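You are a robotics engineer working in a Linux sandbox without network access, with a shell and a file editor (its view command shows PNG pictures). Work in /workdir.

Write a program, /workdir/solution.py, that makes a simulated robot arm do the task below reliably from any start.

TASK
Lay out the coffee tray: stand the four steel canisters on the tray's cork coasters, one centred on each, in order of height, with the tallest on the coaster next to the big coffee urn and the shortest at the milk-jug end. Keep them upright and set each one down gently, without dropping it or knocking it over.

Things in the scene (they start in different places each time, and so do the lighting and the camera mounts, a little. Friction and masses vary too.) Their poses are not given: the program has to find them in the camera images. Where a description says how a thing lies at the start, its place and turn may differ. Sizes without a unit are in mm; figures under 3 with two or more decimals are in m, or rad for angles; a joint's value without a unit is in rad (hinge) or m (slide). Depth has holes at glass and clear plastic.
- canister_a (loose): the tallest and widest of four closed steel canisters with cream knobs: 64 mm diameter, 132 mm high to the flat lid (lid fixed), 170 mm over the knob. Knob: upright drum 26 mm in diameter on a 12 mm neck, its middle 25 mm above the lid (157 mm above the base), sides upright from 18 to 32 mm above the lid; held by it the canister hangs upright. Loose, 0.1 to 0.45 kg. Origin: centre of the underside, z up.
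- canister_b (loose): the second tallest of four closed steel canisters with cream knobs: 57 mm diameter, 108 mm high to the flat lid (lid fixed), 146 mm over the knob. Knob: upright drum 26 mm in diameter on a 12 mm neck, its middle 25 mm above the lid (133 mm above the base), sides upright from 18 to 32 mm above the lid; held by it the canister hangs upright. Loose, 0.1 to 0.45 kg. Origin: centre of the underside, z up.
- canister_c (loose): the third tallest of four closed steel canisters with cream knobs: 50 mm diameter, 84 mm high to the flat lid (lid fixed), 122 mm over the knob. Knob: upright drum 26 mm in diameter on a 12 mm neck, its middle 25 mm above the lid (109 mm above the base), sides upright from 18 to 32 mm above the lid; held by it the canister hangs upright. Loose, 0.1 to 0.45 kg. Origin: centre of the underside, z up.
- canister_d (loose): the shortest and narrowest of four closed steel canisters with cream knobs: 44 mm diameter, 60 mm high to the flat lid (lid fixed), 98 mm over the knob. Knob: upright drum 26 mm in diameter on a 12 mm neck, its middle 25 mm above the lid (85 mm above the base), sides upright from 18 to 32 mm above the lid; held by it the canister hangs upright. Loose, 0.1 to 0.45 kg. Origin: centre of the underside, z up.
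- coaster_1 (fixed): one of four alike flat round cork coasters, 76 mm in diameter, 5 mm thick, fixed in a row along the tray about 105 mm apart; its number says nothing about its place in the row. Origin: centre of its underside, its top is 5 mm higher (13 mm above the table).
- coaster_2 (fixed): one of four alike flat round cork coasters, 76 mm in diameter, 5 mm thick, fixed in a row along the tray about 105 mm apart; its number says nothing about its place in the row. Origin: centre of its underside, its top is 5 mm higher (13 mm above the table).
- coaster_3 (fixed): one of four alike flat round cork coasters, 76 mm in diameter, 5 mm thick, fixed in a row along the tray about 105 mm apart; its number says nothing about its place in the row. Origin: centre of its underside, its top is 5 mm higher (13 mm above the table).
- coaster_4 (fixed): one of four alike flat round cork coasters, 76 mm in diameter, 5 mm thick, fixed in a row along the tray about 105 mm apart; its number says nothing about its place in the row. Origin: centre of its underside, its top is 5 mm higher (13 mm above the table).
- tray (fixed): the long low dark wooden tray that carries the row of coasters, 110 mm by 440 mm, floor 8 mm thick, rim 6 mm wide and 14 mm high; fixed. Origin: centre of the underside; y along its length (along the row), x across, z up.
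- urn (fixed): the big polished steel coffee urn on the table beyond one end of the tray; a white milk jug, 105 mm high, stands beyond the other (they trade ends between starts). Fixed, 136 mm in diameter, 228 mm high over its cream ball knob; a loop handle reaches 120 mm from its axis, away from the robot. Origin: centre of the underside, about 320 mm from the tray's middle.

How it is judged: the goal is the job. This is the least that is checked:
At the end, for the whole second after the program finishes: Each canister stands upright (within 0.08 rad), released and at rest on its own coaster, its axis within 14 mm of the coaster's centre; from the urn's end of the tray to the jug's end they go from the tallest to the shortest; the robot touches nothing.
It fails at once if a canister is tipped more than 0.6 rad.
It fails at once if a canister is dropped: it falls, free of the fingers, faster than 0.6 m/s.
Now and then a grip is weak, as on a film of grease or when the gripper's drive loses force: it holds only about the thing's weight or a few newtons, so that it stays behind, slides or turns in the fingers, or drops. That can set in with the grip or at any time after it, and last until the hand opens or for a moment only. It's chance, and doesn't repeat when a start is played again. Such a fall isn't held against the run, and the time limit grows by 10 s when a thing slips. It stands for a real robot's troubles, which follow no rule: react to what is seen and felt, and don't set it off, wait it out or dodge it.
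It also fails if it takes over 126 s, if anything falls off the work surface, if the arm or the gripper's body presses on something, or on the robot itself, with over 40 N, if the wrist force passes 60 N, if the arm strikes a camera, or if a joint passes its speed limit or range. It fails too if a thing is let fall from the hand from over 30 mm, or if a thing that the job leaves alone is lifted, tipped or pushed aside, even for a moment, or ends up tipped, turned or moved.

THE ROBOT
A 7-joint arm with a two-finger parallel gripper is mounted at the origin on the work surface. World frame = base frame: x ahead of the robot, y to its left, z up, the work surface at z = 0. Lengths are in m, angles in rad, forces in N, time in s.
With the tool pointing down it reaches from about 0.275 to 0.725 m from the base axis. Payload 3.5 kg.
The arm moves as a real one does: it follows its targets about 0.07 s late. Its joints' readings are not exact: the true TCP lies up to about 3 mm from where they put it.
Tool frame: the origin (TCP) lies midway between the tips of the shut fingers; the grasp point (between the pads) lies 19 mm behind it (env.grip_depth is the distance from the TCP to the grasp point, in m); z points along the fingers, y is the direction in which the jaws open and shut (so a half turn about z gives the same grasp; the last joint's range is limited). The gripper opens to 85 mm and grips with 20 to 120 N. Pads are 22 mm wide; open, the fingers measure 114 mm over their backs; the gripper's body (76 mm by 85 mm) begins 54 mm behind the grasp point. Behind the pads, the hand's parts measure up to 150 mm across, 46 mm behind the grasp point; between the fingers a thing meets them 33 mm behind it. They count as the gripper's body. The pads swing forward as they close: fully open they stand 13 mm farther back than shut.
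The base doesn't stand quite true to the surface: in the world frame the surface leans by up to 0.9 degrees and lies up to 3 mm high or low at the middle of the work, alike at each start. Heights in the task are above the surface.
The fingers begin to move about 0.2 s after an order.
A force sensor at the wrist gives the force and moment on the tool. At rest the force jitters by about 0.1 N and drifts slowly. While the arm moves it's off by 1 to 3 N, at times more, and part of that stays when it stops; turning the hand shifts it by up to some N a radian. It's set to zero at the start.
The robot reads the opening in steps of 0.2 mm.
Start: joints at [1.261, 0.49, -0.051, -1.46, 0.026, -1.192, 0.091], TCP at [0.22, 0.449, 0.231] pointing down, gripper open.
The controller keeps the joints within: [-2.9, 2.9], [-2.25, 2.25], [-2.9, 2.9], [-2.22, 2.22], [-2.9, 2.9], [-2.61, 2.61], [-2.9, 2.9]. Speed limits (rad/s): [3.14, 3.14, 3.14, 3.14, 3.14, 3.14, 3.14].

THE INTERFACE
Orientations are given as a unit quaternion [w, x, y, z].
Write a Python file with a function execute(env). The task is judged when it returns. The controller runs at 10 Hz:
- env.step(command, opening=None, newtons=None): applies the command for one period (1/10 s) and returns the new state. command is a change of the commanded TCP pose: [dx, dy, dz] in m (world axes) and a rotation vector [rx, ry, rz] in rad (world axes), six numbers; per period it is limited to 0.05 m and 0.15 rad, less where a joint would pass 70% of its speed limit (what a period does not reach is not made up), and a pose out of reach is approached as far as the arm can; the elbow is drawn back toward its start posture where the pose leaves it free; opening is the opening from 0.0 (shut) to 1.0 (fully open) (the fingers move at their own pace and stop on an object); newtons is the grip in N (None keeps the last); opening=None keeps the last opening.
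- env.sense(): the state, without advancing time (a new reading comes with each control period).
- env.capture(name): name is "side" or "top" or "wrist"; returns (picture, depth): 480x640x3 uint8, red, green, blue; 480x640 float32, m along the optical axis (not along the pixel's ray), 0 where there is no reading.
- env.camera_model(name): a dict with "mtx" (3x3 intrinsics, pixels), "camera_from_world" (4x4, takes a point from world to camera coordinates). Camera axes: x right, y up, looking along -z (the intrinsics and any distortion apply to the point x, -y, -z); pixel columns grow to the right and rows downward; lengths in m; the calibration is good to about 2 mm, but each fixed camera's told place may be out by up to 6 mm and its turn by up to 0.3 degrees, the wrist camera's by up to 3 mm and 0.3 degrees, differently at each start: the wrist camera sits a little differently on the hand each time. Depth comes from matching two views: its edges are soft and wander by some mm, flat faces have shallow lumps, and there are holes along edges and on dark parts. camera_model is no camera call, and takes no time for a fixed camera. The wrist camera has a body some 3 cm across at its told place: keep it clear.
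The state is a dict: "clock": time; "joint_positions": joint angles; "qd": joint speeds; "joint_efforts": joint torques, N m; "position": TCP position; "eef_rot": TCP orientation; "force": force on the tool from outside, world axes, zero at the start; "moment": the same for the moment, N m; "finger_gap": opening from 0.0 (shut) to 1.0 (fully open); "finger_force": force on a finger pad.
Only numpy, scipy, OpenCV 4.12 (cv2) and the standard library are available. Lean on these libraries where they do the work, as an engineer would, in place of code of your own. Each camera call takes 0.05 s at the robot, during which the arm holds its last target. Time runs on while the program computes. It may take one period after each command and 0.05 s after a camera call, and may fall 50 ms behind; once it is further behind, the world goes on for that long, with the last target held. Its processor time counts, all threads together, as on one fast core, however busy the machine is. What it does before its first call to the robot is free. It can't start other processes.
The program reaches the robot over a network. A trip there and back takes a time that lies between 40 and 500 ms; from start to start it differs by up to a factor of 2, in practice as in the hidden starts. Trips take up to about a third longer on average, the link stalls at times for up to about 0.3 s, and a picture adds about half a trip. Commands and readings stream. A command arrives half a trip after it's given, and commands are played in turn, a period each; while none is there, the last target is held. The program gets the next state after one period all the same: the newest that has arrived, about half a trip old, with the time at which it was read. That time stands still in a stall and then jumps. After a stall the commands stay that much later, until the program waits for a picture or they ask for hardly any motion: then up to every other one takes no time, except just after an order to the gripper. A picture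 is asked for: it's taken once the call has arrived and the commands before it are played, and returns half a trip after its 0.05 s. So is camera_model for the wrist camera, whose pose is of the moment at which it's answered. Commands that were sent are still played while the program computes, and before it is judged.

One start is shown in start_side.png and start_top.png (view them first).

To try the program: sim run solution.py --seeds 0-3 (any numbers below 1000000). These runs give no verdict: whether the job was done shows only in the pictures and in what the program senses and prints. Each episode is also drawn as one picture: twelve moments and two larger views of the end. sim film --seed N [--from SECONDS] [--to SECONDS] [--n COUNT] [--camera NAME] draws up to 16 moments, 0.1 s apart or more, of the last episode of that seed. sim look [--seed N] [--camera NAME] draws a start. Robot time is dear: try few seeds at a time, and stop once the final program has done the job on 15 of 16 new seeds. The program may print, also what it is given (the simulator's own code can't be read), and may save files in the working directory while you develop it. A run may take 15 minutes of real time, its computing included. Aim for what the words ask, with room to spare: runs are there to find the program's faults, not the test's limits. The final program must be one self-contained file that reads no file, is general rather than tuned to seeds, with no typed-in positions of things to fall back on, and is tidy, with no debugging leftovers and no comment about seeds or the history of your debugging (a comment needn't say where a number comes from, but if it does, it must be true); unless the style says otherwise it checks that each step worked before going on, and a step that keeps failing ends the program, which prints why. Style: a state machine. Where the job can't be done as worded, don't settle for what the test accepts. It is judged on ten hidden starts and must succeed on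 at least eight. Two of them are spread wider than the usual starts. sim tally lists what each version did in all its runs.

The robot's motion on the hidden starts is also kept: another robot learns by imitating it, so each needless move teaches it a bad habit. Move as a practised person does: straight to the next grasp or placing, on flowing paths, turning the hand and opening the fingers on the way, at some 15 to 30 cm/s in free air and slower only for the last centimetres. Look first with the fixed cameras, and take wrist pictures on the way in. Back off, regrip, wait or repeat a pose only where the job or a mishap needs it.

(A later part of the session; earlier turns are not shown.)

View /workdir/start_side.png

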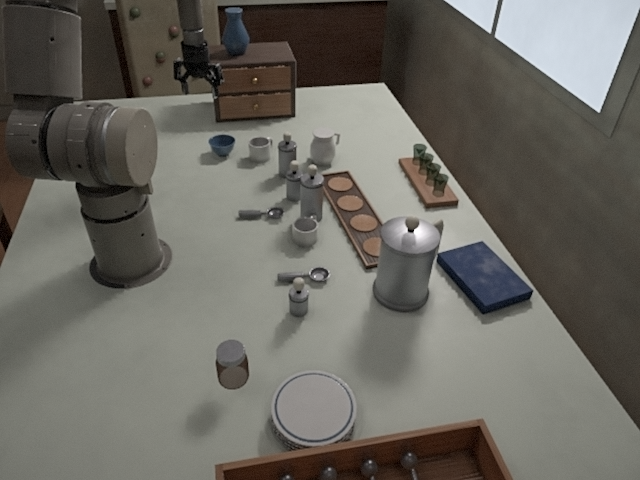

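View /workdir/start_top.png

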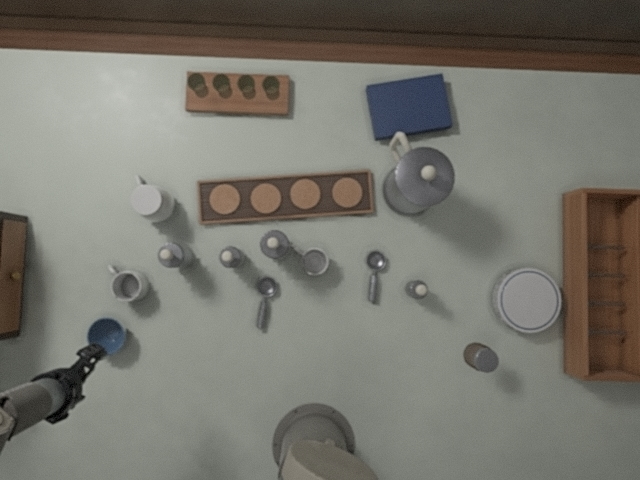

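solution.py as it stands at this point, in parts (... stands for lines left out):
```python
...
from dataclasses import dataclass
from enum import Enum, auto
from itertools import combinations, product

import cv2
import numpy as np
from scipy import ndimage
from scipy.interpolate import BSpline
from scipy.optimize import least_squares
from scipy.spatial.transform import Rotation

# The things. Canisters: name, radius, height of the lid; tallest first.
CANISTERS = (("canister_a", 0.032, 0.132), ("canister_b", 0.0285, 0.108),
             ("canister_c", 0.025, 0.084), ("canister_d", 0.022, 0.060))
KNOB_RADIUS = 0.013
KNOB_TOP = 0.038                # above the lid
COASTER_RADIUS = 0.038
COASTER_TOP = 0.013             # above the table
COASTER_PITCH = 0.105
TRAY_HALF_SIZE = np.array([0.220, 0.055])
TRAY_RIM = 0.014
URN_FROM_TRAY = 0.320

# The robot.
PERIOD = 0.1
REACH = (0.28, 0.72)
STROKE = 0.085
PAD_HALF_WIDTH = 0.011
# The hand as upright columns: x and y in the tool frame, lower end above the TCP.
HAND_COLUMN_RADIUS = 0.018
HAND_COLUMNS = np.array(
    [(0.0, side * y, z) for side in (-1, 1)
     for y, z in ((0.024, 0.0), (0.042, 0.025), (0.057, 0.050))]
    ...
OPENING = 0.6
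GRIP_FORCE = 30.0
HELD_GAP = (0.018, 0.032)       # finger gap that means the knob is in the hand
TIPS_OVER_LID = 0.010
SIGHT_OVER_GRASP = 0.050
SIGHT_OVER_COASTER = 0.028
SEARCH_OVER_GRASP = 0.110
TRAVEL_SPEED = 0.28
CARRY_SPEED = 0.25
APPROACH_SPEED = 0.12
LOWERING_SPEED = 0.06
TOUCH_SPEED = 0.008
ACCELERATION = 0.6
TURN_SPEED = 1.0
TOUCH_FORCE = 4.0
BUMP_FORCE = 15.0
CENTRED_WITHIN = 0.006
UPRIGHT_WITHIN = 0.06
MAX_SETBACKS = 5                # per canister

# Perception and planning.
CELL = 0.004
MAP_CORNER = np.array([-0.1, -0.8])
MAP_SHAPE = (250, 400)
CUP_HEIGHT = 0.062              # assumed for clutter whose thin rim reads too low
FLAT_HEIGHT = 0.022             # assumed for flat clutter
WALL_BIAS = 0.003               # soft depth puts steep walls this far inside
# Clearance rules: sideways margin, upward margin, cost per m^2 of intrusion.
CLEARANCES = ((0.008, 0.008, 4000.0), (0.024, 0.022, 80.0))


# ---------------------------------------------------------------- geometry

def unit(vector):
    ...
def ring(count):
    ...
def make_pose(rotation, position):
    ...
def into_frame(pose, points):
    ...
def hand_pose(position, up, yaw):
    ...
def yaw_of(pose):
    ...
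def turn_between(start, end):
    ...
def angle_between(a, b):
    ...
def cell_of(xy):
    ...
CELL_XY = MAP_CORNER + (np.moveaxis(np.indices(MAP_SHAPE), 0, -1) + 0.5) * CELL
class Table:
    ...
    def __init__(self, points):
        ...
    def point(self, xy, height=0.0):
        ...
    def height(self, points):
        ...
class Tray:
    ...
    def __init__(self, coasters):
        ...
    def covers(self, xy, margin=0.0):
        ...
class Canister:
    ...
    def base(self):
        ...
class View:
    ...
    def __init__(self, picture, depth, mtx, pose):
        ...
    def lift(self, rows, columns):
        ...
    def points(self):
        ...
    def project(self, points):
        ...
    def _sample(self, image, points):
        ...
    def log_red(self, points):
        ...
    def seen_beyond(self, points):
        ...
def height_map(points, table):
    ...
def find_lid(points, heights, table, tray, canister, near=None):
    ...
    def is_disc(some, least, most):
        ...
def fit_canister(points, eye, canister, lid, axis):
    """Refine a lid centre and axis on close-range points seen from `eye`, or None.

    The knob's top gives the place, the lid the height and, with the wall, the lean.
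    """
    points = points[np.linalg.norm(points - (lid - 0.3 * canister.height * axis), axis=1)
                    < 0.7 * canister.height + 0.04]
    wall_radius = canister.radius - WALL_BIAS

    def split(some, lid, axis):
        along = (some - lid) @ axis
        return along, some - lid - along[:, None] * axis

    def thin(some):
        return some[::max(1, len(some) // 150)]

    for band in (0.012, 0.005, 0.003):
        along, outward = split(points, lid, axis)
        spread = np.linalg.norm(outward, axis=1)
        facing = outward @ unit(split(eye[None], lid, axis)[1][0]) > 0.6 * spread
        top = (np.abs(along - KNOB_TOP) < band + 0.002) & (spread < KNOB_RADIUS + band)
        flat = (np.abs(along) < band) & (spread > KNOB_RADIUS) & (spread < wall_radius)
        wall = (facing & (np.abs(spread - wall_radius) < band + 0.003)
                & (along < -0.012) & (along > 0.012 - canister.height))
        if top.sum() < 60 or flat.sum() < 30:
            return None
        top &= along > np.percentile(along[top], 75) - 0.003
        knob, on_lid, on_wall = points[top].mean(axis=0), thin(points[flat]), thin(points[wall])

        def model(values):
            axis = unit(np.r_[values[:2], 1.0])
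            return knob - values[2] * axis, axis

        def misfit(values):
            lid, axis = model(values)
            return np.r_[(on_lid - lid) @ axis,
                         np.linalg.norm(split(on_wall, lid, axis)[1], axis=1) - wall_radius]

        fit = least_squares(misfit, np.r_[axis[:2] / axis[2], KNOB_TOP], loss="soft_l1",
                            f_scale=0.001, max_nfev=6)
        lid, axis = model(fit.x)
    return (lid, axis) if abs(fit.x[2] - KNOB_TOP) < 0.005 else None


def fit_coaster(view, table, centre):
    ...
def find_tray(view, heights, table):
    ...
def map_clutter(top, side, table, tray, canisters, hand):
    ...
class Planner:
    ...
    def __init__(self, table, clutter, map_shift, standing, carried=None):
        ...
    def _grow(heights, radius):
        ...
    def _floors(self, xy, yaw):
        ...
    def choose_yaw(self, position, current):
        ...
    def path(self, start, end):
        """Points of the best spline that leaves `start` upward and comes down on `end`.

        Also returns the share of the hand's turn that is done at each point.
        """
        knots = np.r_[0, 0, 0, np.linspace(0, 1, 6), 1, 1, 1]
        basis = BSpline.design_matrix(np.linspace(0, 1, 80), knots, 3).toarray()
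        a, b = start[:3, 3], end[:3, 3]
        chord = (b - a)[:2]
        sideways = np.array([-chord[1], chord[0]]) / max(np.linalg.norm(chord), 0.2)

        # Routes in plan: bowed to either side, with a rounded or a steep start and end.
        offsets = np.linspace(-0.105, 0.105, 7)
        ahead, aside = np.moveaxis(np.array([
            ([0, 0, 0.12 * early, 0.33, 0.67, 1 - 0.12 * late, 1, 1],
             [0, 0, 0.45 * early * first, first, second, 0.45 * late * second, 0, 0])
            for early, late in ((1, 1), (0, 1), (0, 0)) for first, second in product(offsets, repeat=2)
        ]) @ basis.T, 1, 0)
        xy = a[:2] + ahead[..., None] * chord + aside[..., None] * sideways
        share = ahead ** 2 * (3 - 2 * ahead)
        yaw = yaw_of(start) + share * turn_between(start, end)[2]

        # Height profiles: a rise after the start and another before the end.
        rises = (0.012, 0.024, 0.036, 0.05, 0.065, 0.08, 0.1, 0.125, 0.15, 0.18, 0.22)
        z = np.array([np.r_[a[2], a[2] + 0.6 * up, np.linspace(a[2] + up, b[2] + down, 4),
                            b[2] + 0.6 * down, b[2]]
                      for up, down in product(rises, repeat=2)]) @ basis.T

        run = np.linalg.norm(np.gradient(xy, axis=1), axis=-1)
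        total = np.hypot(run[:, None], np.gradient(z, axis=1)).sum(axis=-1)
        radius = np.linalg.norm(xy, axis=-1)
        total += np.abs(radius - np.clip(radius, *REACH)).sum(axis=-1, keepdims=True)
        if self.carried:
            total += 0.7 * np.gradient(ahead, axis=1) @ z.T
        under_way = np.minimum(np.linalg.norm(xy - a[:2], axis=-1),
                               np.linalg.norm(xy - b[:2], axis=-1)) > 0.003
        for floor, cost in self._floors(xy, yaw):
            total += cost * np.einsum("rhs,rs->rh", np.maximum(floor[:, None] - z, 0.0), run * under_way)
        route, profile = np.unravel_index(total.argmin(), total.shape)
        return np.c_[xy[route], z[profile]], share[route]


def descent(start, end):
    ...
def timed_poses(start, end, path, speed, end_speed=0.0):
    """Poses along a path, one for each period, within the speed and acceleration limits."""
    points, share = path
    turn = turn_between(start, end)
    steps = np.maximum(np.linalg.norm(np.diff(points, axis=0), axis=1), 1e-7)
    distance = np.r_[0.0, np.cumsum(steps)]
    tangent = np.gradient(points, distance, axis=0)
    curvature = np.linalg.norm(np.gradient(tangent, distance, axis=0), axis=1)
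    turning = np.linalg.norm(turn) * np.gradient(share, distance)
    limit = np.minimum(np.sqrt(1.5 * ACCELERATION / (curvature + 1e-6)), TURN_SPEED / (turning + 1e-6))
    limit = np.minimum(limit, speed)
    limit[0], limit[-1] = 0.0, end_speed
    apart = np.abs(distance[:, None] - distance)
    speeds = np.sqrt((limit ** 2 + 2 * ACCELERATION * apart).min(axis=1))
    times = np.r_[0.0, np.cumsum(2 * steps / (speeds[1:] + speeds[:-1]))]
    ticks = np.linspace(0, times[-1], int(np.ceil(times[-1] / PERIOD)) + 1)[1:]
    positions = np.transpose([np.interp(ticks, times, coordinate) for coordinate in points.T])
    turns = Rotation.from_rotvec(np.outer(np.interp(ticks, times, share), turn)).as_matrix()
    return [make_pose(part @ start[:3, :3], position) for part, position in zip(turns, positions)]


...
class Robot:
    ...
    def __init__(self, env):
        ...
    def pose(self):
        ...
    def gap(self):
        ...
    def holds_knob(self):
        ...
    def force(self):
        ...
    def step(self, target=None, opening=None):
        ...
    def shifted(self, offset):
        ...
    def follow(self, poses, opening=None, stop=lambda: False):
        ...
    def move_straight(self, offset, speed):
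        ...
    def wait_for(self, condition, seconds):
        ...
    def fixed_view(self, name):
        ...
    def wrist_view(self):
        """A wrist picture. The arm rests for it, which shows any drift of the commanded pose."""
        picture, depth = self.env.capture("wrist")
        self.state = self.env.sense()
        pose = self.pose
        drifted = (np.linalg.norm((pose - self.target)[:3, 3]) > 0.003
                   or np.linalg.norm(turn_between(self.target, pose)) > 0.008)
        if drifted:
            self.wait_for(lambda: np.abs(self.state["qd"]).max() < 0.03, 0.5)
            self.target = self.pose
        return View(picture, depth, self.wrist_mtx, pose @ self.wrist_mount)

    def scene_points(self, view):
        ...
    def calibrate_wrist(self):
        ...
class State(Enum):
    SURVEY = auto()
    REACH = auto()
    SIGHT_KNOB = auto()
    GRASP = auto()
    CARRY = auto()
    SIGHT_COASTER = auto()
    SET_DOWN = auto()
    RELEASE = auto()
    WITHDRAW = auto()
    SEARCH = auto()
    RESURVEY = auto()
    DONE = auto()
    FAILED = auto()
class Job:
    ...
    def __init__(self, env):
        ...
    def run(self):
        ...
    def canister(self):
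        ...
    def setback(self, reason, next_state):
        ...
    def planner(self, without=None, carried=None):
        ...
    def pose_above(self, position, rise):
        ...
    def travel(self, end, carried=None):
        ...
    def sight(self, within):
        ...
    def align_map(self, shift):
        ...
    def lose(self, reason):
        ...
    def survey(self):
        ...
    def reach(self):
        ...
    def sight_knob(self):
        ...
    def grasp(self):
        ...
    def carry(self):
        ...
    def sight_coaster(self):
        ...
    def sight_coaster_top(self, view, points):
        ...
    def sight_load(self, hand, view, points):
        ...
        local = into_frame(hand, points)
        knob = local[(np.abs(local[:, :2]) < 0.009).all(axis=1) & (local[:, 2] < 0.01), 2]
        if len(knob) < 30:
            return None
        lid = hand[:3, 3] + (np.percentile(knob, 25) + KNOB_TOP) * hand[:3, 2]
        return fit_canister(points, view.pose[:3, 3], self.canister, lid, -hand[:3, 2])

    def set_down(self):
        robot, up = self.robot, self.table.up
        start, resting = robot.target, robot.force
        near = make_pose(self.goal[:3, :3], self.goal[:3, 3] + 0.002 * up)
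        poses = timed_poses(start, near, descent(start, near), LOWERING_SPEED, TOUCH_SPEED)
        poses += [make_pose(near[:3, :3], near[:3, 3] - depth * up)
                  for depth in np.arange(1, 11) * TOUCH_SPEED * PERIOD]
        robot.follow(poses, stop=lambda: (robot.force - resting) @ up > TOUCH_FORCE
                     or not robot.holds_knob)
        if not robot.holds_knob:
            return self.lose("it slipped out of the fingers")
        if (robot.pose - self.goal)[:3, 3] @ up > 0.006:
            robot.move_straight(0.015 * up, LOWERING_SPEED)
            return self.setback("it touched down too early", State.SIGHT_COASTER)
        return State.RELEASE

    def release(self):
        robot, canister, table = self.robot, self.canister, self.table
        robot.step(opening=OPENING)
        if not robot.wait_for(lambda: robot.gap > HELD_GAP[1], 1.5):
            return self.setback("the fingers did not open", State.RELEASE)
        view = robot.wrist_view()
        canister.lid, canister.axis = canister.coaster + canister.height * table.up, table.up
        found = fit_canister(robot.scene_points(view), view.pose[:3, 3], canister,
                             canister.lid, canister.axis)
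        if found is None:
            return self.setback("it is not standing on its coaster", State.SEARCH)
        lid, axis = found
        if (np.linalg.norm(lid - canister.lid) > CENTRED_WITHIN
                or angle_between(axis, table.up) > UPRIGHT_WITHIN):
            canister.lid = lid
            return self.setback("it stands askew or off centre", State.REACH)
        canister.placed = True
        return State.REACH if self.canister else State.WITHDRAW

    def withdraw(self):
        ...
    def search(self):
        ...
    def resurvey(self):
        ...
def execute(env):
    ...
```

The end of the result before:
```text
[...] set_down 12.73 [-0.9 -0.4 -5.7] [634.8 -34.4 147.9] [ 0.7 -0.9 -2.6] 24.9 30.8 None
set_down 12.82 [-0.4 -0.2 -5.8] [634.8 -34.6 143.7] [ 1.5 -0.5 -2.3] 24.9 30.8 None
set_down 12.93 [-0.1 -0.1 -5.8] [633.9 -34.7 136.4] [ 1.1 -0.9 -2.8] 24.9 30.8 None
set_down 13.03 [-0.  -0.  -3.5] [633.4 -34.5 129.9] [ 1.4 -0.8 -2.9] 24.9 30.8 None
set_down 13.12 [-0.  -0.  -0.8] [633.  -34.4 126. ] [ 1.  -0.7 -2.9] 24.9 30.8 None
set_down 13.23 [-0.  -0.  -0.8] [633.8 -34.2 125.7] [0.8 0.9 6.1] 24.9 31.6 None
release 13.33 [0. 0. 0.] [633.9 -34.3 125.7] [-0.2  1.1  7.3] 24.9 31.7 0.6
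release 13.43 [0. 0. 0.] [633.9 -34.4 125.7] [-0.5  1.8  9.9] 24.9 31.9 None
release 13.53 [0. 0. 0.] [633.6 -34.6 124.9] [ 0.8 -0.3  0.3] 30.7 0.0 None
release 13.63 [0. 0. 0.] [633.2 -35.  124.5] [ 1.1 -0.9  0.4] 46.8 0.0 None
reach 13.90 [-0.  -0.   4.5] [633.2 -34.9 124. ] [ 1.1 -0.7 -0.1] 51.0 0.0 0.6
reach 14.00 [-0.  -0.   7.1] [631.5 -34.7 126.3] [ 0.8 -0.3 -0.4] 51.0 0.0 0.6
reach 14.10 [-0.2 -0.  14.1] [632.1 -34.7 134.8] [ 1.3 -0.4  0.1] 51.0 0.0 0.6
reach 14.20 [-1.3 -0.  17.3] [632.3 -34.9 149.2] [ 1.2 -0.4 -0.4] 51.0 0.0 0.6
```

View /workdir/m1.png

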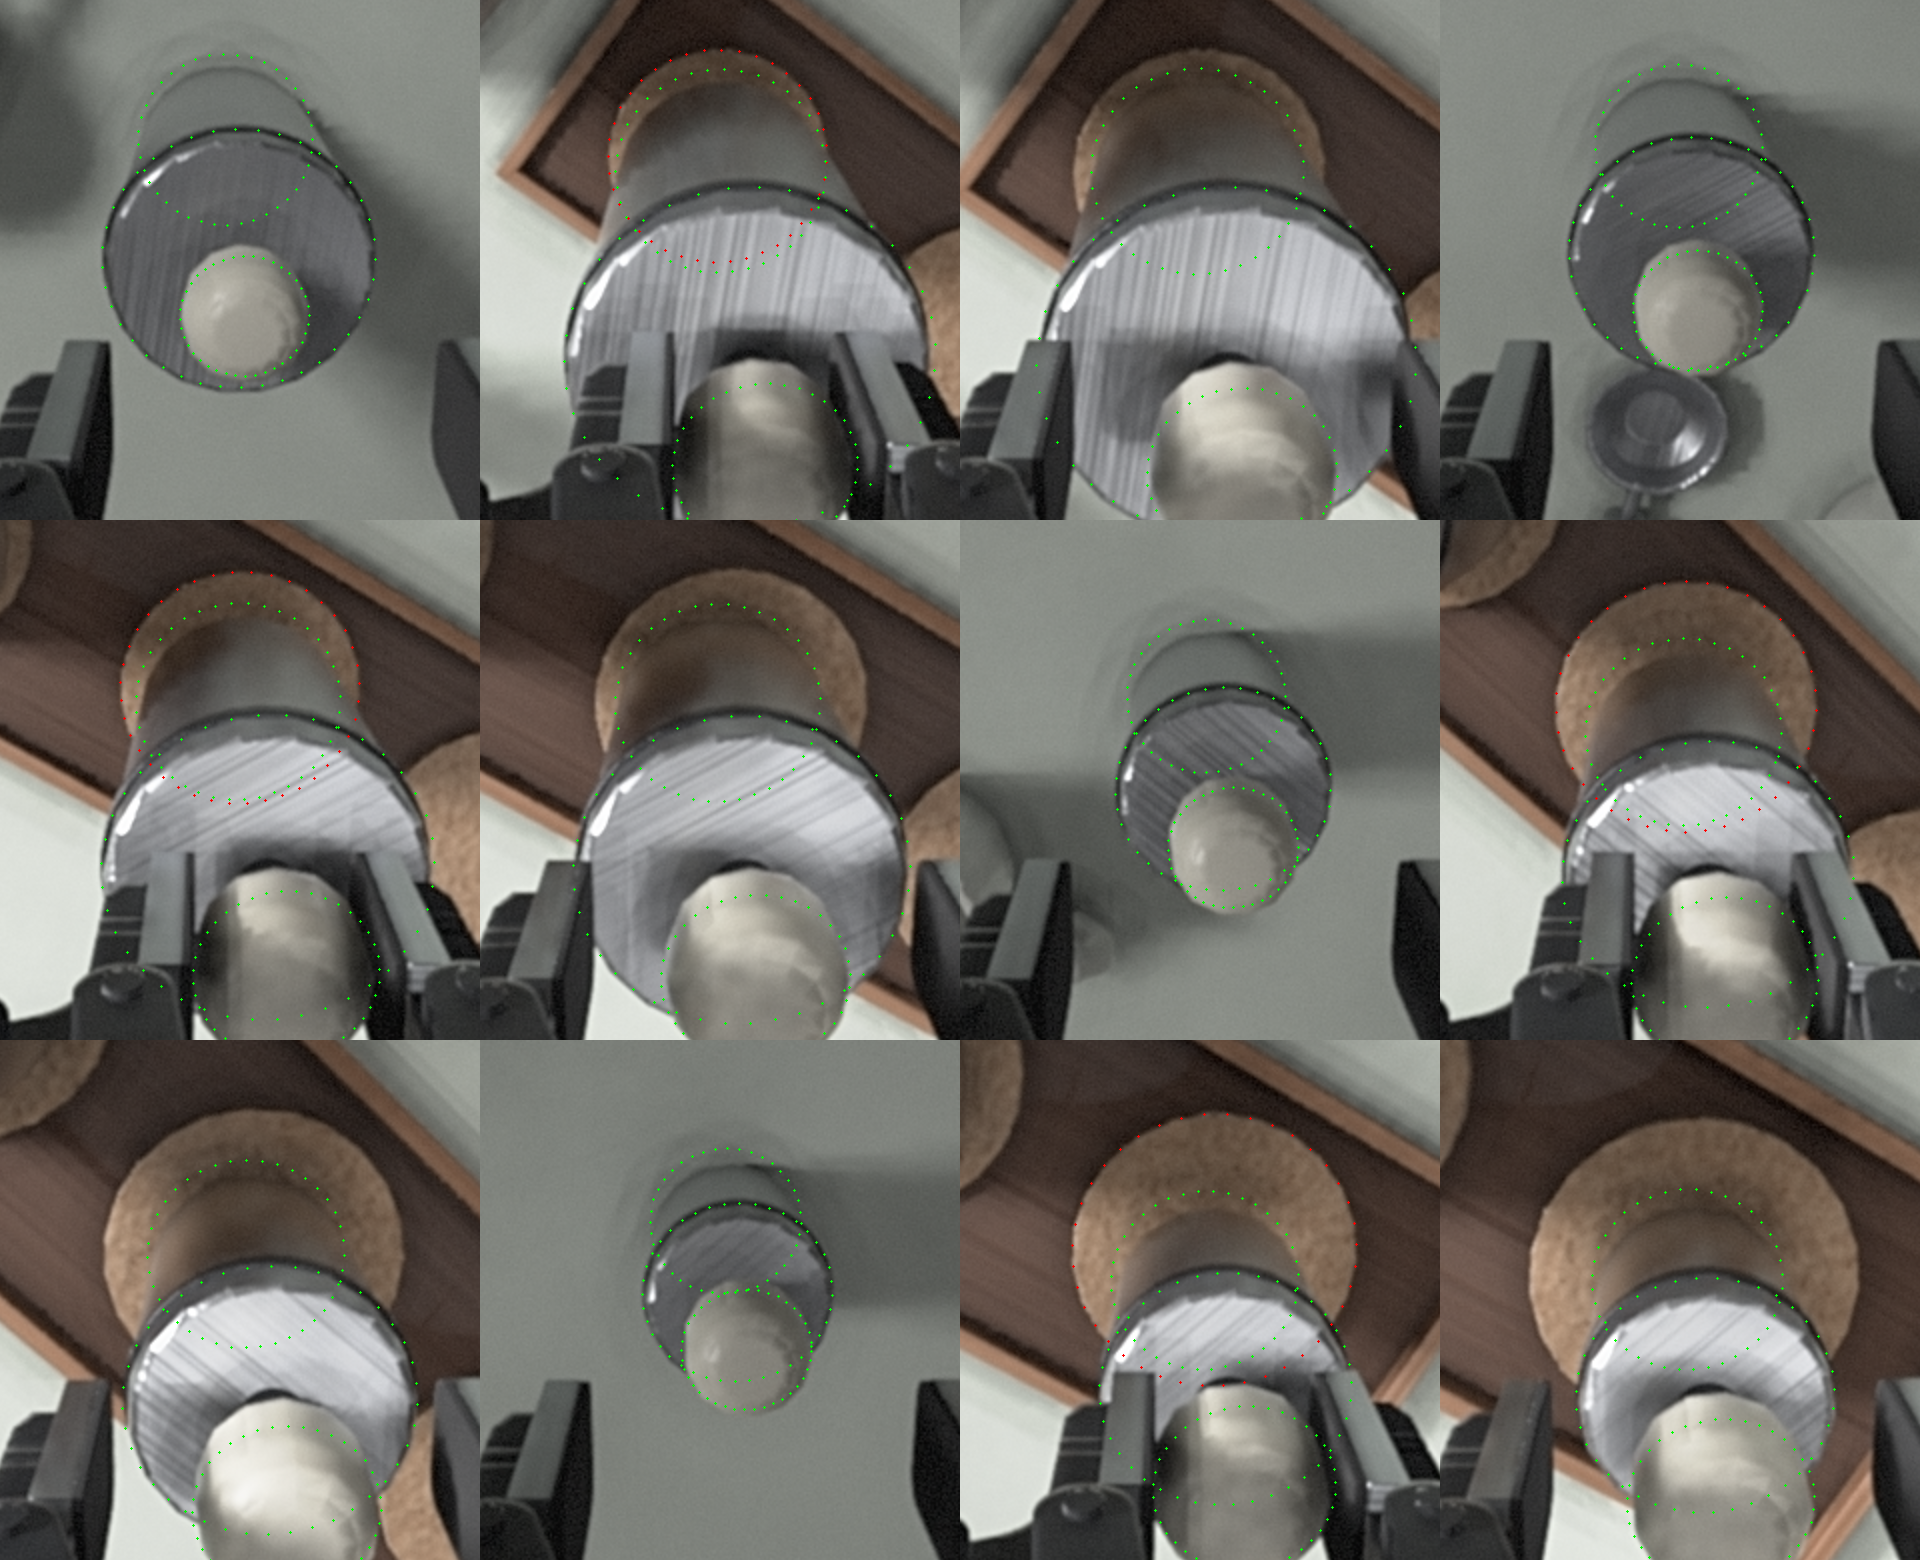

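```bash
cd /workdir; python3 - <<'E'
s=open('solution.py').read()
def rep(a,b):
    global s
    assert s.count(a)==1,a
    s=s.replace(a,b)
rep("import BSpline","import BSpline, CubicHermiteSpline")
rep("""    limit = np.minimum(limit, speed)
""","""    limit = np.minimum(limit, np.minimum(speed, 0.015 + (distance[-1] - distance) / SETTLING_TIME))
""")
rep("""    positions = np.transpose([np.interp(ticks, times, coordinate) for coordinate in points.T])
    turns = Rotation.from_rotvec(np.outer(np.interp(ticks, times, share), turn)).as_matrix()
""","""    done = CubicHermiteSpline(times, distance, speeds)(ticks)
    positions = np.transpose([np.interp(done, distance, coordinate) for coordinate in points.T])
    turns = Rotation.from_rotvec(np.outer(np.interp(done, distance, share), turn)).as_matrix()
""")
rep("TURN_SPEED = 1.0\n","SETTLING_TIME = 0.15            # time constant with which a move runs out\nTURN_SPEED = 1.0\n")
rep("PERIOD = 0.1\n","PERIOD = 0.1\nCAMERA_TIME = 0.05\n")
rep("rises = (0.012,","rises = (0.0, 0.012,")
rep("WALL_BIAS = 0.003               # soft depth puts steep walls this far inside","WALL_INSET = 0.003              # in depth a canister's wall lies this far inside its rim")
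rep("- WALL_BIAS","- WALL_INSET")
rep('''        picture, depth = self.env.capture("wrist")
        self.state = self.env.sense()
        pose = self.pose
''','''        before = self.state
        picture, depth = self.env.capture("wrist")
        self.state = self.env.sense()
        pose = self.pose
        earlier = CAMERA_TIME / max(self.state["clock"] - before["clock"], PERIOD)
        settling = np.clip(before["position"] - self.state["position"], -0.005, 0.005)
        at_exposure = make_pose(pose[:3, :3], pose[:3, 3] + earlier * settling)
''')
rep("self.wrist_mtx, pose @ self.wrist_mount)","self.wrist_mtx, at_exposure @ self.wrist_mount)")
a=s.index("    def set_down");b=s.index("    def release")
s=s[:a]+'''    def set_down(self):
        """Lower to just above the coaster, then creep down until it takes the weight."""
        robot, up = self.robot, self.table.up
        loads = [robot.force @ up]

        def pressed(threshold):
            loads.append(robot.force @ up)
            return loads[-1] - np.median(loads) > threshold or not robot.holds_knob

        def above_goal(pose):
            return (pose - self.goal)[:3, 3] @ up

        start, near = robot.target, make_pose(self.goal[:3, :3], self.goal[:3, 3] + 0.002 * up)
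        poses = timed_poses(start, near, descent(start, near), LOWERING_SPEED, TOUCH_SPEED)
        if robot.follow(poses, stop=lambda: pressed(2 * TOUCH_FORCE)):
            for _ in range(20):
                if pressed(TOUCH_FORCE) or above_goal(robot.target) < -0.004:
                    break
                lagging = above_goal(robot.pose) - above_goal(robot.target) > 0.003
                robot.step(None if lagging else robot.shifted(-TOUCH_SPEED * PERIOD * up))
        if not robot.holds_knob:
            return self.lose("it slipped out of the fingers")
        if above_goal(robot.pose) > 0.006:
            robot.move_straight((0.015 + above_goal(robot.pose) - above_goal(robot.target)) * up,
                                APPROACH_SPEED)
            return self.setback("it touched down too early", State.SIGHT_COASTER)
        return State.RELEASE

'''+s[b:]
rep("robot.gap > HELD_GAP[1], 1.5","robot.gap > 2 * KNOB_RADIUS + 0.002, 1.5")
open('solution.py','w').write(s)
d=open('mkdbg.sh').read()
d=d.replace("print('   %s %s'%(cur[0],c.name[-1]),","(cur[0]=='release' or r is None or angle_between(r[1],j.table.up)>.04) and print('   %s %s'%(cur[0],c.name[-1]),")
d=d.replace("print('   coaster', None if r is None else np.round((r-c)*1e3,1));","r is None and print('   coaster NONE');")
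d=d.replace("; print(h)","; print(h, 'weak:', [(round(s['clock'],1),round(s['finger_force'],1),round(s['finger_gap']*85,1)) for st,_,_,s in log if st in('carry','set_down') and s['finger_force']<24][:25], 'Fmax', {n:round(max(np.linalg.norm(s['force']) for st,_,_,s in log if st==n)) for n in set(l[0] for l in log)})")
open('mkdbg.sh','w').write(d)
E
sh mkdbg.sh; sim run dbg.py --seeds 1-4
```

```text
seed 1: ran (36.13 s, 0.51 s of it while the program computed)
  peaks (forces smoothed over 0.04 s; joint_speed as a share of its limit): {'wrist_N': 17.74, 'joint_speed': 0.32}
  printed:
    3.2 s, canister_a: it is not where it was seen; trying again.
       touch -0.3 mm, F 8.3, t 9.6
       release a d=[ 0.4 -0.3  1.2] tilt=0.002 tool [  0.7   0.4 -33. ]
       touch 0.3 mm, F 3.5, t 18.9
       release b d=[0.5 1.  1.1] tilt=0.012 tool [ -0.2  -0.6 -31.6]
       touch -0.2 mm, F 7.0, t 25.2
       release c d=[1.1 0.5 0.9] tilt=0.013 tool [  0.2  -0.4 -31. ]
       touch 0.2 mm, F 7.7, t 33.4
       release d d=[ 1.4 -0.7  1. ] tilt=0.013 tool [  1.3   1.1 -31.2]
    Done: all four canisters stand on their coasters.
    424d72 weak: [] Fmax {'search': 1, 'grasp': 4, 'withdraw': 3, 'set_down': 9, 'reach': 3, 'carry': 5, 'release': 18}
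seed 2: ran (32.22 s, 0.41 s of it while the program computed)
  peaks (forces smoothed over 0.04 s; joint_speed as a share of its limit): {'wrist_N': 19.94, 'joint_speed': 0.4}
  printed:
       touch -0.9 mm, F 0.9, t 7.0
       release a d=[-0.2 -0.6 -0.5] tilt=0.017 tool [ -0.1   1.4 -29.7]
       touch -0.2 mm, F 6.2, t 13.1
       release b d=[-0.1  0.   0.6] tilt=0.011 tool [ -0.3   1.3 -30.9]
       touch -0.4 mm, F 10.2, t 21.3
       release c d=[1.  0.5 1.4] tilt=0.005 tool [  0.1  -0.3 -32.5]
       touch -0.7 mm, F 7.3, t 29.5
       release d d=[1.  1.3 0.5] tilt=0.011 tool [  0.8  -0.3 -32. ]
    Done: all four canisters stand on their coasters.
    715a21 weak: [] Fmax {'withdraw': 1, 'grasp': 8, 'release': 19, 'carry': 9, 'reach': 2, 'set_down': 11}
seed 3: ran (32.71 s, 0.41 s of it while the program computed)
  peaks (forces smoothed over 0.04 s; joint_speed as a share of its limit): {'wrist_N': 16.13, 'joint_speed': 0.32}
  printed:
       touch -0.7 mm, F 5.5, t 6.7
       release a d=[ 0.2  0.4 -0.4] tilt=0.011 tool [  0.5   0.5 -29.4]
       touch -0.0 mm, F 11.6, t 14.3
       release b d=[0.7 0.4 0.5] tilt=0.011 tool [ -0.3   0.6 -30.9]
       touch -0.4 mm, F 6.5, t 20.4
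       release c d=[1.3 0.8 0.3] tilt=0.008 tool [ -0.3  -0.2 -29.9]
       touch -0.9 mm, F 8.1, t 30.1
       release d d=[1.7 0.4 0.1] tilt=0.009 tool [  1.    0.3 -30.8]
    Done: all four canisters stand on their coasters.
    5f9219 weak: [] Fmax {'release': 16, 'grasp': 4, 'reach': 2, 'set_down': 12, 'withdraw': 2, 'carry': 5}
seed 4: ran (32.17 s, 0.42 s of it while the program computed)
  peaks (forces smoothed over 0.04 s; joint_speed as a share of its limit): {'wrist_N': 15.78, 'joint_speed': 0.34}
  printed:
       touch -1.5 mm, F 0.4, t 8.0
       release a d=[ 0.4  0.5 -1.4] tilt=0.005 tool [  0.9  -0.8 -28.5]
       touch -1.1 mm, F 3.1, t 14.8
       release b d=[ 0.3  0.6 -0.5] tilt=0.004 tool [  0.4  -0.4 -29.5]
       touch -1.0 mm, F 6.0, t 22.2
       release c d=[ 1.3  0.2 -0.1] tilt=0.010 tool [  0.2   0.1 -29.9]
       touch -0.8 mm, F 8.4, t 29.5
       release d d=[ 1.   1.  -0.4] tilt=0.015 tool [  0.2  -0.2 -29.5]
    Done: all four canisters stand on their coasters.
    4ef21c weak: [] Fmax {'withdraw': 2, 'set_down': 9, 'carry': 5, 'release': 16, 'grasp': 4, 'reach': 3}
seed 1 drawn, picture: /workdir/pics/film_18_1.png
seed 2 drawn, picture: /workdir/pics/film_18_2.png
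seed 3 drawn, picture: /workdir/pics/film_18_3.png
seed 4 drawn, picture: /workdir/pics/film_18_4.png
4 run
```

```bash
cd /workdir; cat > t8.py <<'E'
import sys,pickle
from solution import *
np.set_printoptions(precision=1,suppress=True,linewidth=200)
log,pics,fits,mount,K,mt,ms=pickle.load(open(f'data/r_424d72.pkl','rb'))
def TT(s): return make_pose(Rotation.from_quat(s['eef_rot'],scalar_first=True).as_matrix(),s['position'])
top=View(*pics[0][2],mt['mtx'],np.linalg.inv(mt['camera_from_world']));table=Table(top.points()[::23])
st,cam,(rgb,dep),s=pics[3];v=View(rgb,dep,K,TT(s)@mount)
r=Robot.__new__(Robot);r.state=s;r.wrist_mount=mount
p=r.scene_points(v);h=height_map(p,table);print(np.unravel_index(h.argmax(),h.shape),h.max())
i,j=cell_of(np.array([.476,.040]));print(np.nan_to_num(cv2.medianBlur(h,3)[i-10:i+10,j-10:j+10]*1e3,neginf=-1).astype(int))
E
python3 t8.py; python3 an.py 424d72 22 34
```

View /workdir/pics/film_18_2.png

```text
(np.int64(141), np.int64(215)) 0.23805946
[[ -1  -1  -1  -1  -1  -1  -1  -1  -1  82  82  -1   2   2   2   2   2   2   2   2]
 [ -1  -1 102  -1  -1  -1  -1 108 108 108 108  94  19  13   6   2   2   2   2   1]
 [ -1  -1 109 116 121 128 129 131 131 129 127 112 100  22  13   3   2   2   2   1]
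 [ -1  -1 116 126 135 135 135 134 134 134 134 133 128 116  35   3   2   2   2   2]
 [ -1 125 129 135 136 138 139 137 135 135 135 134 134 132 132  22   2   2   2   2]
 [124 129 136 138 143 141 145 145 137 135 135 135 134 134 135 134   2   2   2   2]
 [128 134 142 143 146 147 152 158 158 140 135 135 135 134 134 134   2   2   2   2]
 [131 136 142 145 149 158 165 166 166 160 136 135 135 134 134 134 234   2   2   2]
 [133 137 143 146 158 165 170 172 172 170 160 135 135 134 134 134 232   3   2   2]
 [133 139 146 147 164 170 172 173 172 172 170 135 134 134 134 134 134   2   2   2]
 [133 135 144 147 164 171 172 173 173 172 170 134 134 135 135 134   2   2   2   2]
 [134 135 144 161 166 172 172 172 172 172 170 134 134 134 134 134   2   2   2   2]
 [134 134 135 161 171 172 172 172 172 170 167 134 134 134 134 133   2   2   2   2]
 [131 134 135 180 226 212 172 170 170 167 135 134 134 134 134 132   2   2   1   2]
 [ 20 133 134 135 189 236 212 169 134 134 134 134 134 134 133 126   2   2   2   2]
 [  5 121 133 135 135 212 212 134 134 134 134 134 134 134 133   2   2   2   2   2]
 [  4 119 126 134 134 134 134 134 134 134 134 134 134 133   2   2   2   2   2   2]
 [  3   4 119 126 134 134 134 134 134 134 134 133 129   2   2   2   2   2   2   1]
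 [  3   2   2   2   2   2 117 131 133 133 128   2   2   2   2   2   2   1   1   1]
 [  3   2   2   2   2   2   2   2   2   2   2   2   2   1   1   1   1   1   1   1]]
search canister_a lid-table-H -0.7 [-20.4  -5.   -0.7]
sight_knob canister_a lid-table-H 0.9 [-20.9  -2.6  -2.5]
sight_coaster canister_a lid-table-H 41.2 [-19.1  -2.9  -4. ]
release canister_a lid-table-H 13.8 [-19.1  -3.   -3.8]
sight_knob canister_b lid-table-H 0.6 [-19.9   1.9   0.7]
sight_coaster canister_b lid-table-H 41.5 [-17.6  -1.8  -4.7]
release canister_b lid-table-H 13.8 [-17.2  -1.7  -4.1]
sight_knob canister_c lid-table-H 1.1 [-19.8  -1.3  -3.1]
sight_coaster canister_c lid-table-H 39.6 [-17.2  -1.7  -4.1]
release canister_c lid-table-H 13.5 [-16.9  -1.5  -3.7]
sight_knob canister_d lid-table-H 0.2 [-17.2  -3.2  -2.3]
sight_coaster canister_d lid-table-H 41.1 [-17.4  -0.7  -4.4]
release canister_d lid-table-H 13.6 [-18.2  -0.2  -4. ]
grasp 22.09 [ 0.  -0.  -0.9] [527.4 -50.9  93. ] [-1.4  0.4  0.2] 51.0 0.0 0.0
grasp 22.19 [0. 0. 0.] [527.6 -50.6  92.2] [-1.6  0.5  0.1] 51.0 0.0 None
grasp 22.29 [0. 0. 0.] [527.5 -50.3  92. ] [-1.5  0.3  0. ] 46.4 0.0 None
grasp 22.39 [0. 0. 0.] [527.3 -50.2  92. ] [-1.5  0.4  0.2] 31.7 0.0 None
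grasp 22.49 [0. 0. 0.] [527.3 -50.2  92.1] [-0.6  0.4  4.2] 24.9 30.0 None
carry 22.59 [0.  0.  2.7] [527.3 -50.1  92.1] [-0.4  0.4  4.6] 24.9 30.0 None
carry 22.69 [0.4 0.2 8.2] [526.3 -49.9  92.3] [-1.2  0.  -1.7] 24.9 29.5 None
carry 22.79 [ 2.1  1.1 13.4] [525.2 -49.6  98. ] [-2.2  0.3 -2.5] 24.9 29.5 None
carry 22.89 [ 6.7  3.6 14.1] [528.  -49.1 112.1] [-1.3  0.7 -1.9] 24.9 29.5 None
carry 22.99 [11.5  6.1  7.4] [534.1 -47.3 127.8] [-1.7 -0.  -0.8] 24.9 29.5 None
carry 23.08 [16.9  9.   1. ] [544.9 -42.1 138.2] [-1.3  0.8 -1.3] 24.9 29.5 None
carry 23.19 [20.7 11.  -2.2] [562.2 -33.1 142.4] [-0.9  0.  -0.8] 24.9 29.5 None
carry 23.28 [21.  11.2 -2.1] [579.9 -23.2 140. ] [-1.8  0.6 -0.5] 24.9 29.5 None
carry 23.39 [19.6 10.4 -2.3] [602.2 -10.4 136. ] [-2.1  0.6 -1.5] 24.9 29.5 None
carry 23.49 [14.9  8.  -1.7] [622.1   0.4 133.3] [-1.2 -0.5 -2.2] 24.9 29.5 None
carry 23.59 [10.2  5.4 -0.7] [638.2   9.4 130.6] [-1.5  0.7 -1. ] 24.9 29.5 None
carry 23.69 [ 5.7  3.1 -0.2] [649.   15.3 129.1] [-1.1  0.9 -1.7] 24.9 29.5 None
carry 23.79 [ 3.   1.6 -0.1] [655.6  18.8 128.8] [-1.3  0.5 -1.3] 24.9 29.5 None
carry 23.89 [ 1.4  0.8 -0. ] [659.2  20.6 129.1] [-1.5  0.5 -1.5] 24.9 29.5 None
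set_down 24.13 [ 0.5 -1.4 -1.6] [661.4  22.4 129.7] [-1.9  0.9 -1.4] 24.9 29.5 None
set_down 24.23 [ 1.  -2.9 -4.1] [661.6  20.8 129.1] [-2.   0.8 -0.9] 24.9 29.5 None
set_down 24.33 [ 0.7 -2.  -4.7] [662.9  18.  125.3] [-1.5  0.1 -1.1] 24.9 29.5 None
set_down 24.43 [ 0.4 -1.1 -5. ] [664.3  14.9 120.2] [-1.8  0.2 -1.6] 24.9 29.5 None
set_down 24.52 [ 0.1 -0.4 -4.8] [665.   13.7 115.7] [-1.1  0.4 -1.7] 24.9 29.5 None
set_down 24.63 [ 0.  -0.  -2.9] [664.5  13.6 109.9] [-1.8  0.6 -2. ] 24.9 29.5 None
set_down 24.73 [ 0.  -0.  -1.5] [664.2  13.7 106.2] [-1.6  0.8 -1.7] 24.9 29.5 None
set_down 24.83 [-0.   0.  -0.8] [664.5  13.8 104.9] [-1.8  0.6 -1.6] 24.9 29.5 None
set_down 24.93 [-0.   0.  -0.8] [664.7  13.7 104.3] [-1.6  0.5 -1.4] 24.9 29.5 None
set_down 25.03 [-0.   0.  -0.8] [664.7  13.7 103.7] [-1.5  0.5 -1.4] 24.9 29.5 None
set_down 25.13 [-0.   0.  -0.8] [664.6  13.7 102.7] [-1.5  0.8 -1.2] 24.9 29.5 None
set_down 25.23 [-0.   0.  -0.8] [664.9  13.6 102.6] [-2.8  1.2  7. ] 24.9 30.3 None
release 25.33 [0. 0. 0.] [665.2  13.4 102.6] [-3.8  1.7 11.8] 24.9 30.7 0.6
release 25.43 [0. 0. 0.] [665.3  13.3 102.6] [-4.2  1.9 14.3] 24.9 30.9 None
release 25.53 [0. 0. 0.] [665.2  13.5 101.8] [-1.7  0.6  0.7] 29.5 0.0 None
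reach 25.83 [-0.   0.   2.9] [664.4  13.6 100.6] [-1.4  0.7  0.6] 51.0 0.0 0.6
reach 25.93 [-0.   0.   8.7] [663.5  13.7 100.5] [-1.1  0.9 -0.2] 51.0 0.0 0.6
reach 26.03 [-0.4  0.2 14.6] [661.7  13.8 106.7] [-1.6  0.2 -0.9] 51.0 0.0 0.6
reach 26.13 [-2.8  1.5 16.6] [663.1  13.7 122.6] [-1.9  0.2 -0.4] 51.0 0.0 0.6
reach 26.23 [-7.8  4.1  9.5] [662.5  13.9 141.1] [-1.   0.7  0.3] 51.0 0.0 0.6
reach 26.33 [-14.7   7.7   4. ] [658.1  16.9 154.8] [-0.4  0.3  1.4] 51.0 0.0 0.6
reach 26.43 [-20.1  11.1   0.4] [643.9  24.8 158.7] [-1.2  0.2 -0.2] 51.0 0.0 0.6
reach 26.53 [-23.1  14.5  -1.8] [624.4  35.1 159.6] [-1.8 -0.3 -0.1] 51.0 0.0 0.6
reach 26.62 [-21.9  16.5  -2.9] [603.6  47.6 158.9] [-1.7  0.1 -0.5] 51.0 0.0 0.6
reach 26.73 [-19.6  19.1  -3.4] [580.9  64.2 156.8] [-2.3  0.2  0.5] 51.0 0.0 0.6
reach 26.83 [-16.3  21.9  -3.6] [559.   84.3 153.5] [-2.7  0.5  0.5] 51.0 0.0 0.6
reach 26.93 [-13.   24.1  -3.6] [542.  105.7 150. ] [-2.2  0.9  0.9] 51.0 0.0 0.6
reach 27.02 [-10.5  25.3  -3.5] [529.5 127.7 146.8] [-1.6  1.   1. ] 51.0 0.0 0.6
reach 27.12 [-8.9 25.9 -3.5] [518.5 152.8 143.2] [-1.9  0.2  1. ] 51.0 0.0 0.6
reach 27.23 [-8.2 26.1 -3.5] [508.5 180.  140.1] [-2.   0.4  0.4] 51.0 0.0 0.6
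reach 27.32 [-8.1 26.1 -3.5] [501.2 204.6 137.9] [-0.9  0.3  1.1] 51.0 0.0 0.6
reach 27.43 [-8.1 26.1 -3.5] [490.9 232.1 133. ] [-2.   0.4 -0.3] 51.0 0.0 0.6
reach 27.53 [-7.1 23.  -3.1] [483.  258.3 129.5] [-1.  -0.1  0.7] 51.0 0.0 0.6
reach 27.63 [-5.4 17.5 -2.3] [475.9 283.1 126.2] [-1.4  0.4 -0.4] 51.0 0.0 0.6
reach 27.73 [-3.7 12.  -1.6] [470.  302.3 123.5] [-2.1  0.6 -0.2] 51.0 0.0 0.6
reach 27.83 [-2.1  6.8 -0.9] [466.1 315.  120.9] [-1.6  0.7  0.5] 51.0 0.0 0.6
reach 27.93 [-1.1  3.5 -0.5] [463.5 322.2 118.4] [-1.7  0.7  0.1] 51.0 0.0 0.6
reach 28.03 [-0.5  1.6 -0.2] [462.2 325.8 117.2] [-1.4  0.5  0.2] 51.0 0.0 0.6
grasp 28.27 [ 1.1 -1.  -2.1] [461.5 328.3 116.4] [-1.4  0.   0.2] 51.0 0.0 None
grasp 28.38 [ 2.8 -2.5 -6.8] [461.9 327.4 115.2] [-1.9 -0.2  0.5] 51.0 0.0 None
grasp 28.47 [  2.8  -2.5 -10.4] [464.8 327.  110.6] [-1.1  0.6  1.1] 51.0 0.0 None
grasp 28.57 [  1.4  -1.2 -11. ] [468.8 323.9  99.9] [-1.2 -0.   1. ] 51.0 0.0 None
grasp 28.68 [ 0.4 -0.4 -9.2] [469.6 321.   87.3] [-1.6 -0.2 -0.1] 51.0 0.0 None
grasp 28.77 [ 0.  -0.  -5.1] [469.4 320.3  77.1] [-1.2  0.3  0.3] 51.0 0.0 None
grasp 28.87 [ 0.  -0.  -2.8] [469.6 319.7  71.5] [-1.7  0.3 -0.1] 51.0 0.0 None
grasp 28.98 [ 0.  -0.  -0.9] [470.4 319.8  69. ] [-1.3  0.5  0.1] 51.0 0.0 0.0
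grasp 29.07 [0. 0. 0.] [470.3 320.4  68.2] [-1.4  0.5  0.2] 51.0 0.0 None
grasp 29.18 [0. 0. 0.] [470.  320.5  68.1] [-1.4  0.6 -0. ] 46.4 0.0 None
grasp 29.27 [0. 0. 0.] [469.8 320.4  68. ] [-1.4  0.5  0. ] 32.8 0.0 None
grasp 29.38 [0. 0. 0.] [469.7 320.3  68. ] [-1.7  0.4  4. ] 24.9 30.9 None
carry 29.48 [ 0. -0.  3.] [469.7 320.2  67.9] [-1.3  0.3  4.5] 24.9 30.9 None
carry 29.57 [ 0.2 -1.   8.7] [468.8 320.   68.1] [-0.9  0.5 -2. ] 24.9 30.4 None
carry 29.67 [ 1.8 -7.3  7.7] [467.4 318.9  73.4] [-1.4  0.1 -2.5] 24.9 30.4 None
carry 29.77 [  3.7 -15.1   4.6] [470.5 316.5  85.5] [-3.3  1.3 -1. ] 24.9 30.5 None
carry 29.88 [  5.2 -21.3   3.7] [476.3 303.4  93. ] [-1.4  1.7 -0.1] 24.9 30.5 None
carry 29.98 [  5.5 -24.    3.3] [479.9 280.5  95.9] [-1.9  0.7 -1.8] 24.9 30.5 None
carry 30.07 [  5.1 -24.1   2.9] [485.7 256.3  99.2] [-0.9  0.3 -1.1] 24.9 30.5 None
carry 30.18 [  4.6 -24.2   2.7] [491.2 231.6 102.4] [-2.   0.6 -1.4] 24.9 30.5 None
carry 30.27 [  4.  -24.4   2.6] [495.8 207.4 105.2] [-1.3  0.4 -1.4] 24.9 30.5 None
carry 30.38 [  3.4 -24.5   2.5] [500.  183.1 107.8] [-0.9  0.5 -1.1] 24.9 30.5 None
carry 30.48 [  2.9 -24.5   2.5] [503.4 158.6 110.4] [-0.8  0.2 -1. ] 24.9 30.5 None
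carry 30.57 [  2.9 -24.5   2.5] [506.4 134.1 112.9] [-0.5  0.1 -1.6] 24.9 30.5 None
carry 30.68 [  3.4 -24.4   2.6] [509.6 109.6 115.5] [-1.5  0.5 -1. ] 24.9 30.5 None
carry 30.77 [  4.5 -24.3   2.7] [513.1  85.3 118.1] [-2.8  0.3 -1. ] 24.9 30.5 None
carry 30.88 [  6.5 -23.7   2.9] [515.3  60.5 120. ] [-2.7  0.1 -1.9] 24.9 30.5 None
carry 30.98 [  9.9 -22.5   3.2] [521.1  36.3 123.9] [-1.4 -0.1 -1.8] 24.9 30.5 None
carry 31.07 [ 14.2 -20.1   3.3] [530.6  12.9 128.1] [-1.1 -0.1 -1.7] 24.9 30.5 None
carry 31.18 [ 17.8 -17.    2.9] [543.6  -7.6 131.3] [-1.8  0.3 -1.1] 24.9 30.5 None
carry 31.27 [ 20.3 -14.1   1.9] [560.6 -25.4 134.3] [-1.1  0.1 -0.4] 24.9 30.5 None
carry 31.38 [ 21.7 -12.    0.5] [580.5 -40.1 136.3] [-1.7  0.4 -0.1] 24.9 30.5 None
carry 31.48 [ 22.2 -10.9  -1.5] [602.  -52.4 136.9] [-1.5  0.6 -1.1] 24.9 30.5 None
carry 31.57 [20.6 -9.4 -4.1] [624.2 -63.3 135.6] [-1.2  0.4 -1.2] 24.9 30.5 None
carry 31.68 [14.6 -6.4 -6.6] [645.3 -73.2 131.6] [-0.9 -0.1 -1.6] 24.9 30.5 None
carry 31.77 [ 7.7 -3.2 -7.6] [660.3 -80.1 125.2] [-1.  -0.5 -1.1] 24.9 30.5 None
carry 31.87 [ 2.4 -1.  -5.7] [669.7 -84.1 116.6] [-1.1 -0.2 -1.1] 24.9 30.5 None
carry 31.98 [ 0.4 -0.2 -3.2] [672.3 -85.1 109.2] [-1.8  0.2 -1.8] 24.9 30.5 None
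carry 32.08 [ 0.1 -0.  -1.1] [674.  -84.2 106.7] [-1.6  0.7 -2.1] 24.9 30.5 None
set_down 32.33 [ 0.4 -1.6 -1.6] [675.6 -83.8 106.2] [-1.9  0.3 -1.2] 24.9 30.5 None
set_down 32.42 [ 0.7 -3.1 -4. ] [675.9 -84.3 104.8] [-1.8  0.8 -1. ] 24.9 30.5 None
set_down 32.52 [ 0.5 -2.3 -4.6] [676.4 -86.4 100.6] [-1.6  0.5 -1. ] 24.9 30.5 None
set_down 32.62 [ 0.3 -1.3 -5. ] [676.6 -90.2  95.2] [-1.8 -0.  -1.4] 24.9 30.5 None
set_down 32.73 [ 0.1 -0.4 -4.8] [677.7 -92.   90.8] [-1.5 -0.1 -0.8] 24.9 30.5 None
set_down 32.83 [ 0.  -0.1 -2.9] [677.6 -92.1  85.8] [-1.4  0.3 -1.6] 24.9 30.5 None
set_down 32.92 [ 0.  -0.  -1.5] [677.2 -91.7  81.9] [-1.6  0.4 -1.4] 24.9 30.5 None
set_down 33.02 [-0.   0.  -0.8] [677.4 -91.8  80.5] [-1.8  0.2 -1.2] 24.9 30.5 None
set_down 33.12 [-0.   0.  -0.8] [677.6 -92.1  80.1] [-1.9  0.2 -1.2] 24.9 30.5 None
set_down 33.23 [-0.   0.  -0.8] [677.6 -92.5  79.5] [-1.8  0.1 -0.8] 24.9 30.5 None
set_down 33.33 [-0.   0.  -0.8] [677.7 -92.6  78.8] [-1.5 -0.3  2.1] 24.9 30.7 None
set_down 33.42 [-0.   0.  -0.8] [677.9 -92.8  78.7] [-3.   0.2  7.7] 24.9 31.2 None
release 33.52 [0. 0. 0.] [678.1 -92.9  78.7] [-4.2  0.8 13.2] 24.9 31.7 0.6
release 33.62 [0. 0. 0.] [678.2 -93.   78.7] [-4.6  1.  14.7] 24.9 31.8 None
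release 33.73 [0. 0. 0.] [678.2 -92.7  77.9] [-1.9  0.6  1.1] 29.5 0.0 None
withdraw 33.96 [ 0.1 -0.   2.5] [677.2 -92.   76.2] [-1.7  0.2  0.1] 51.0 0.0 None
```

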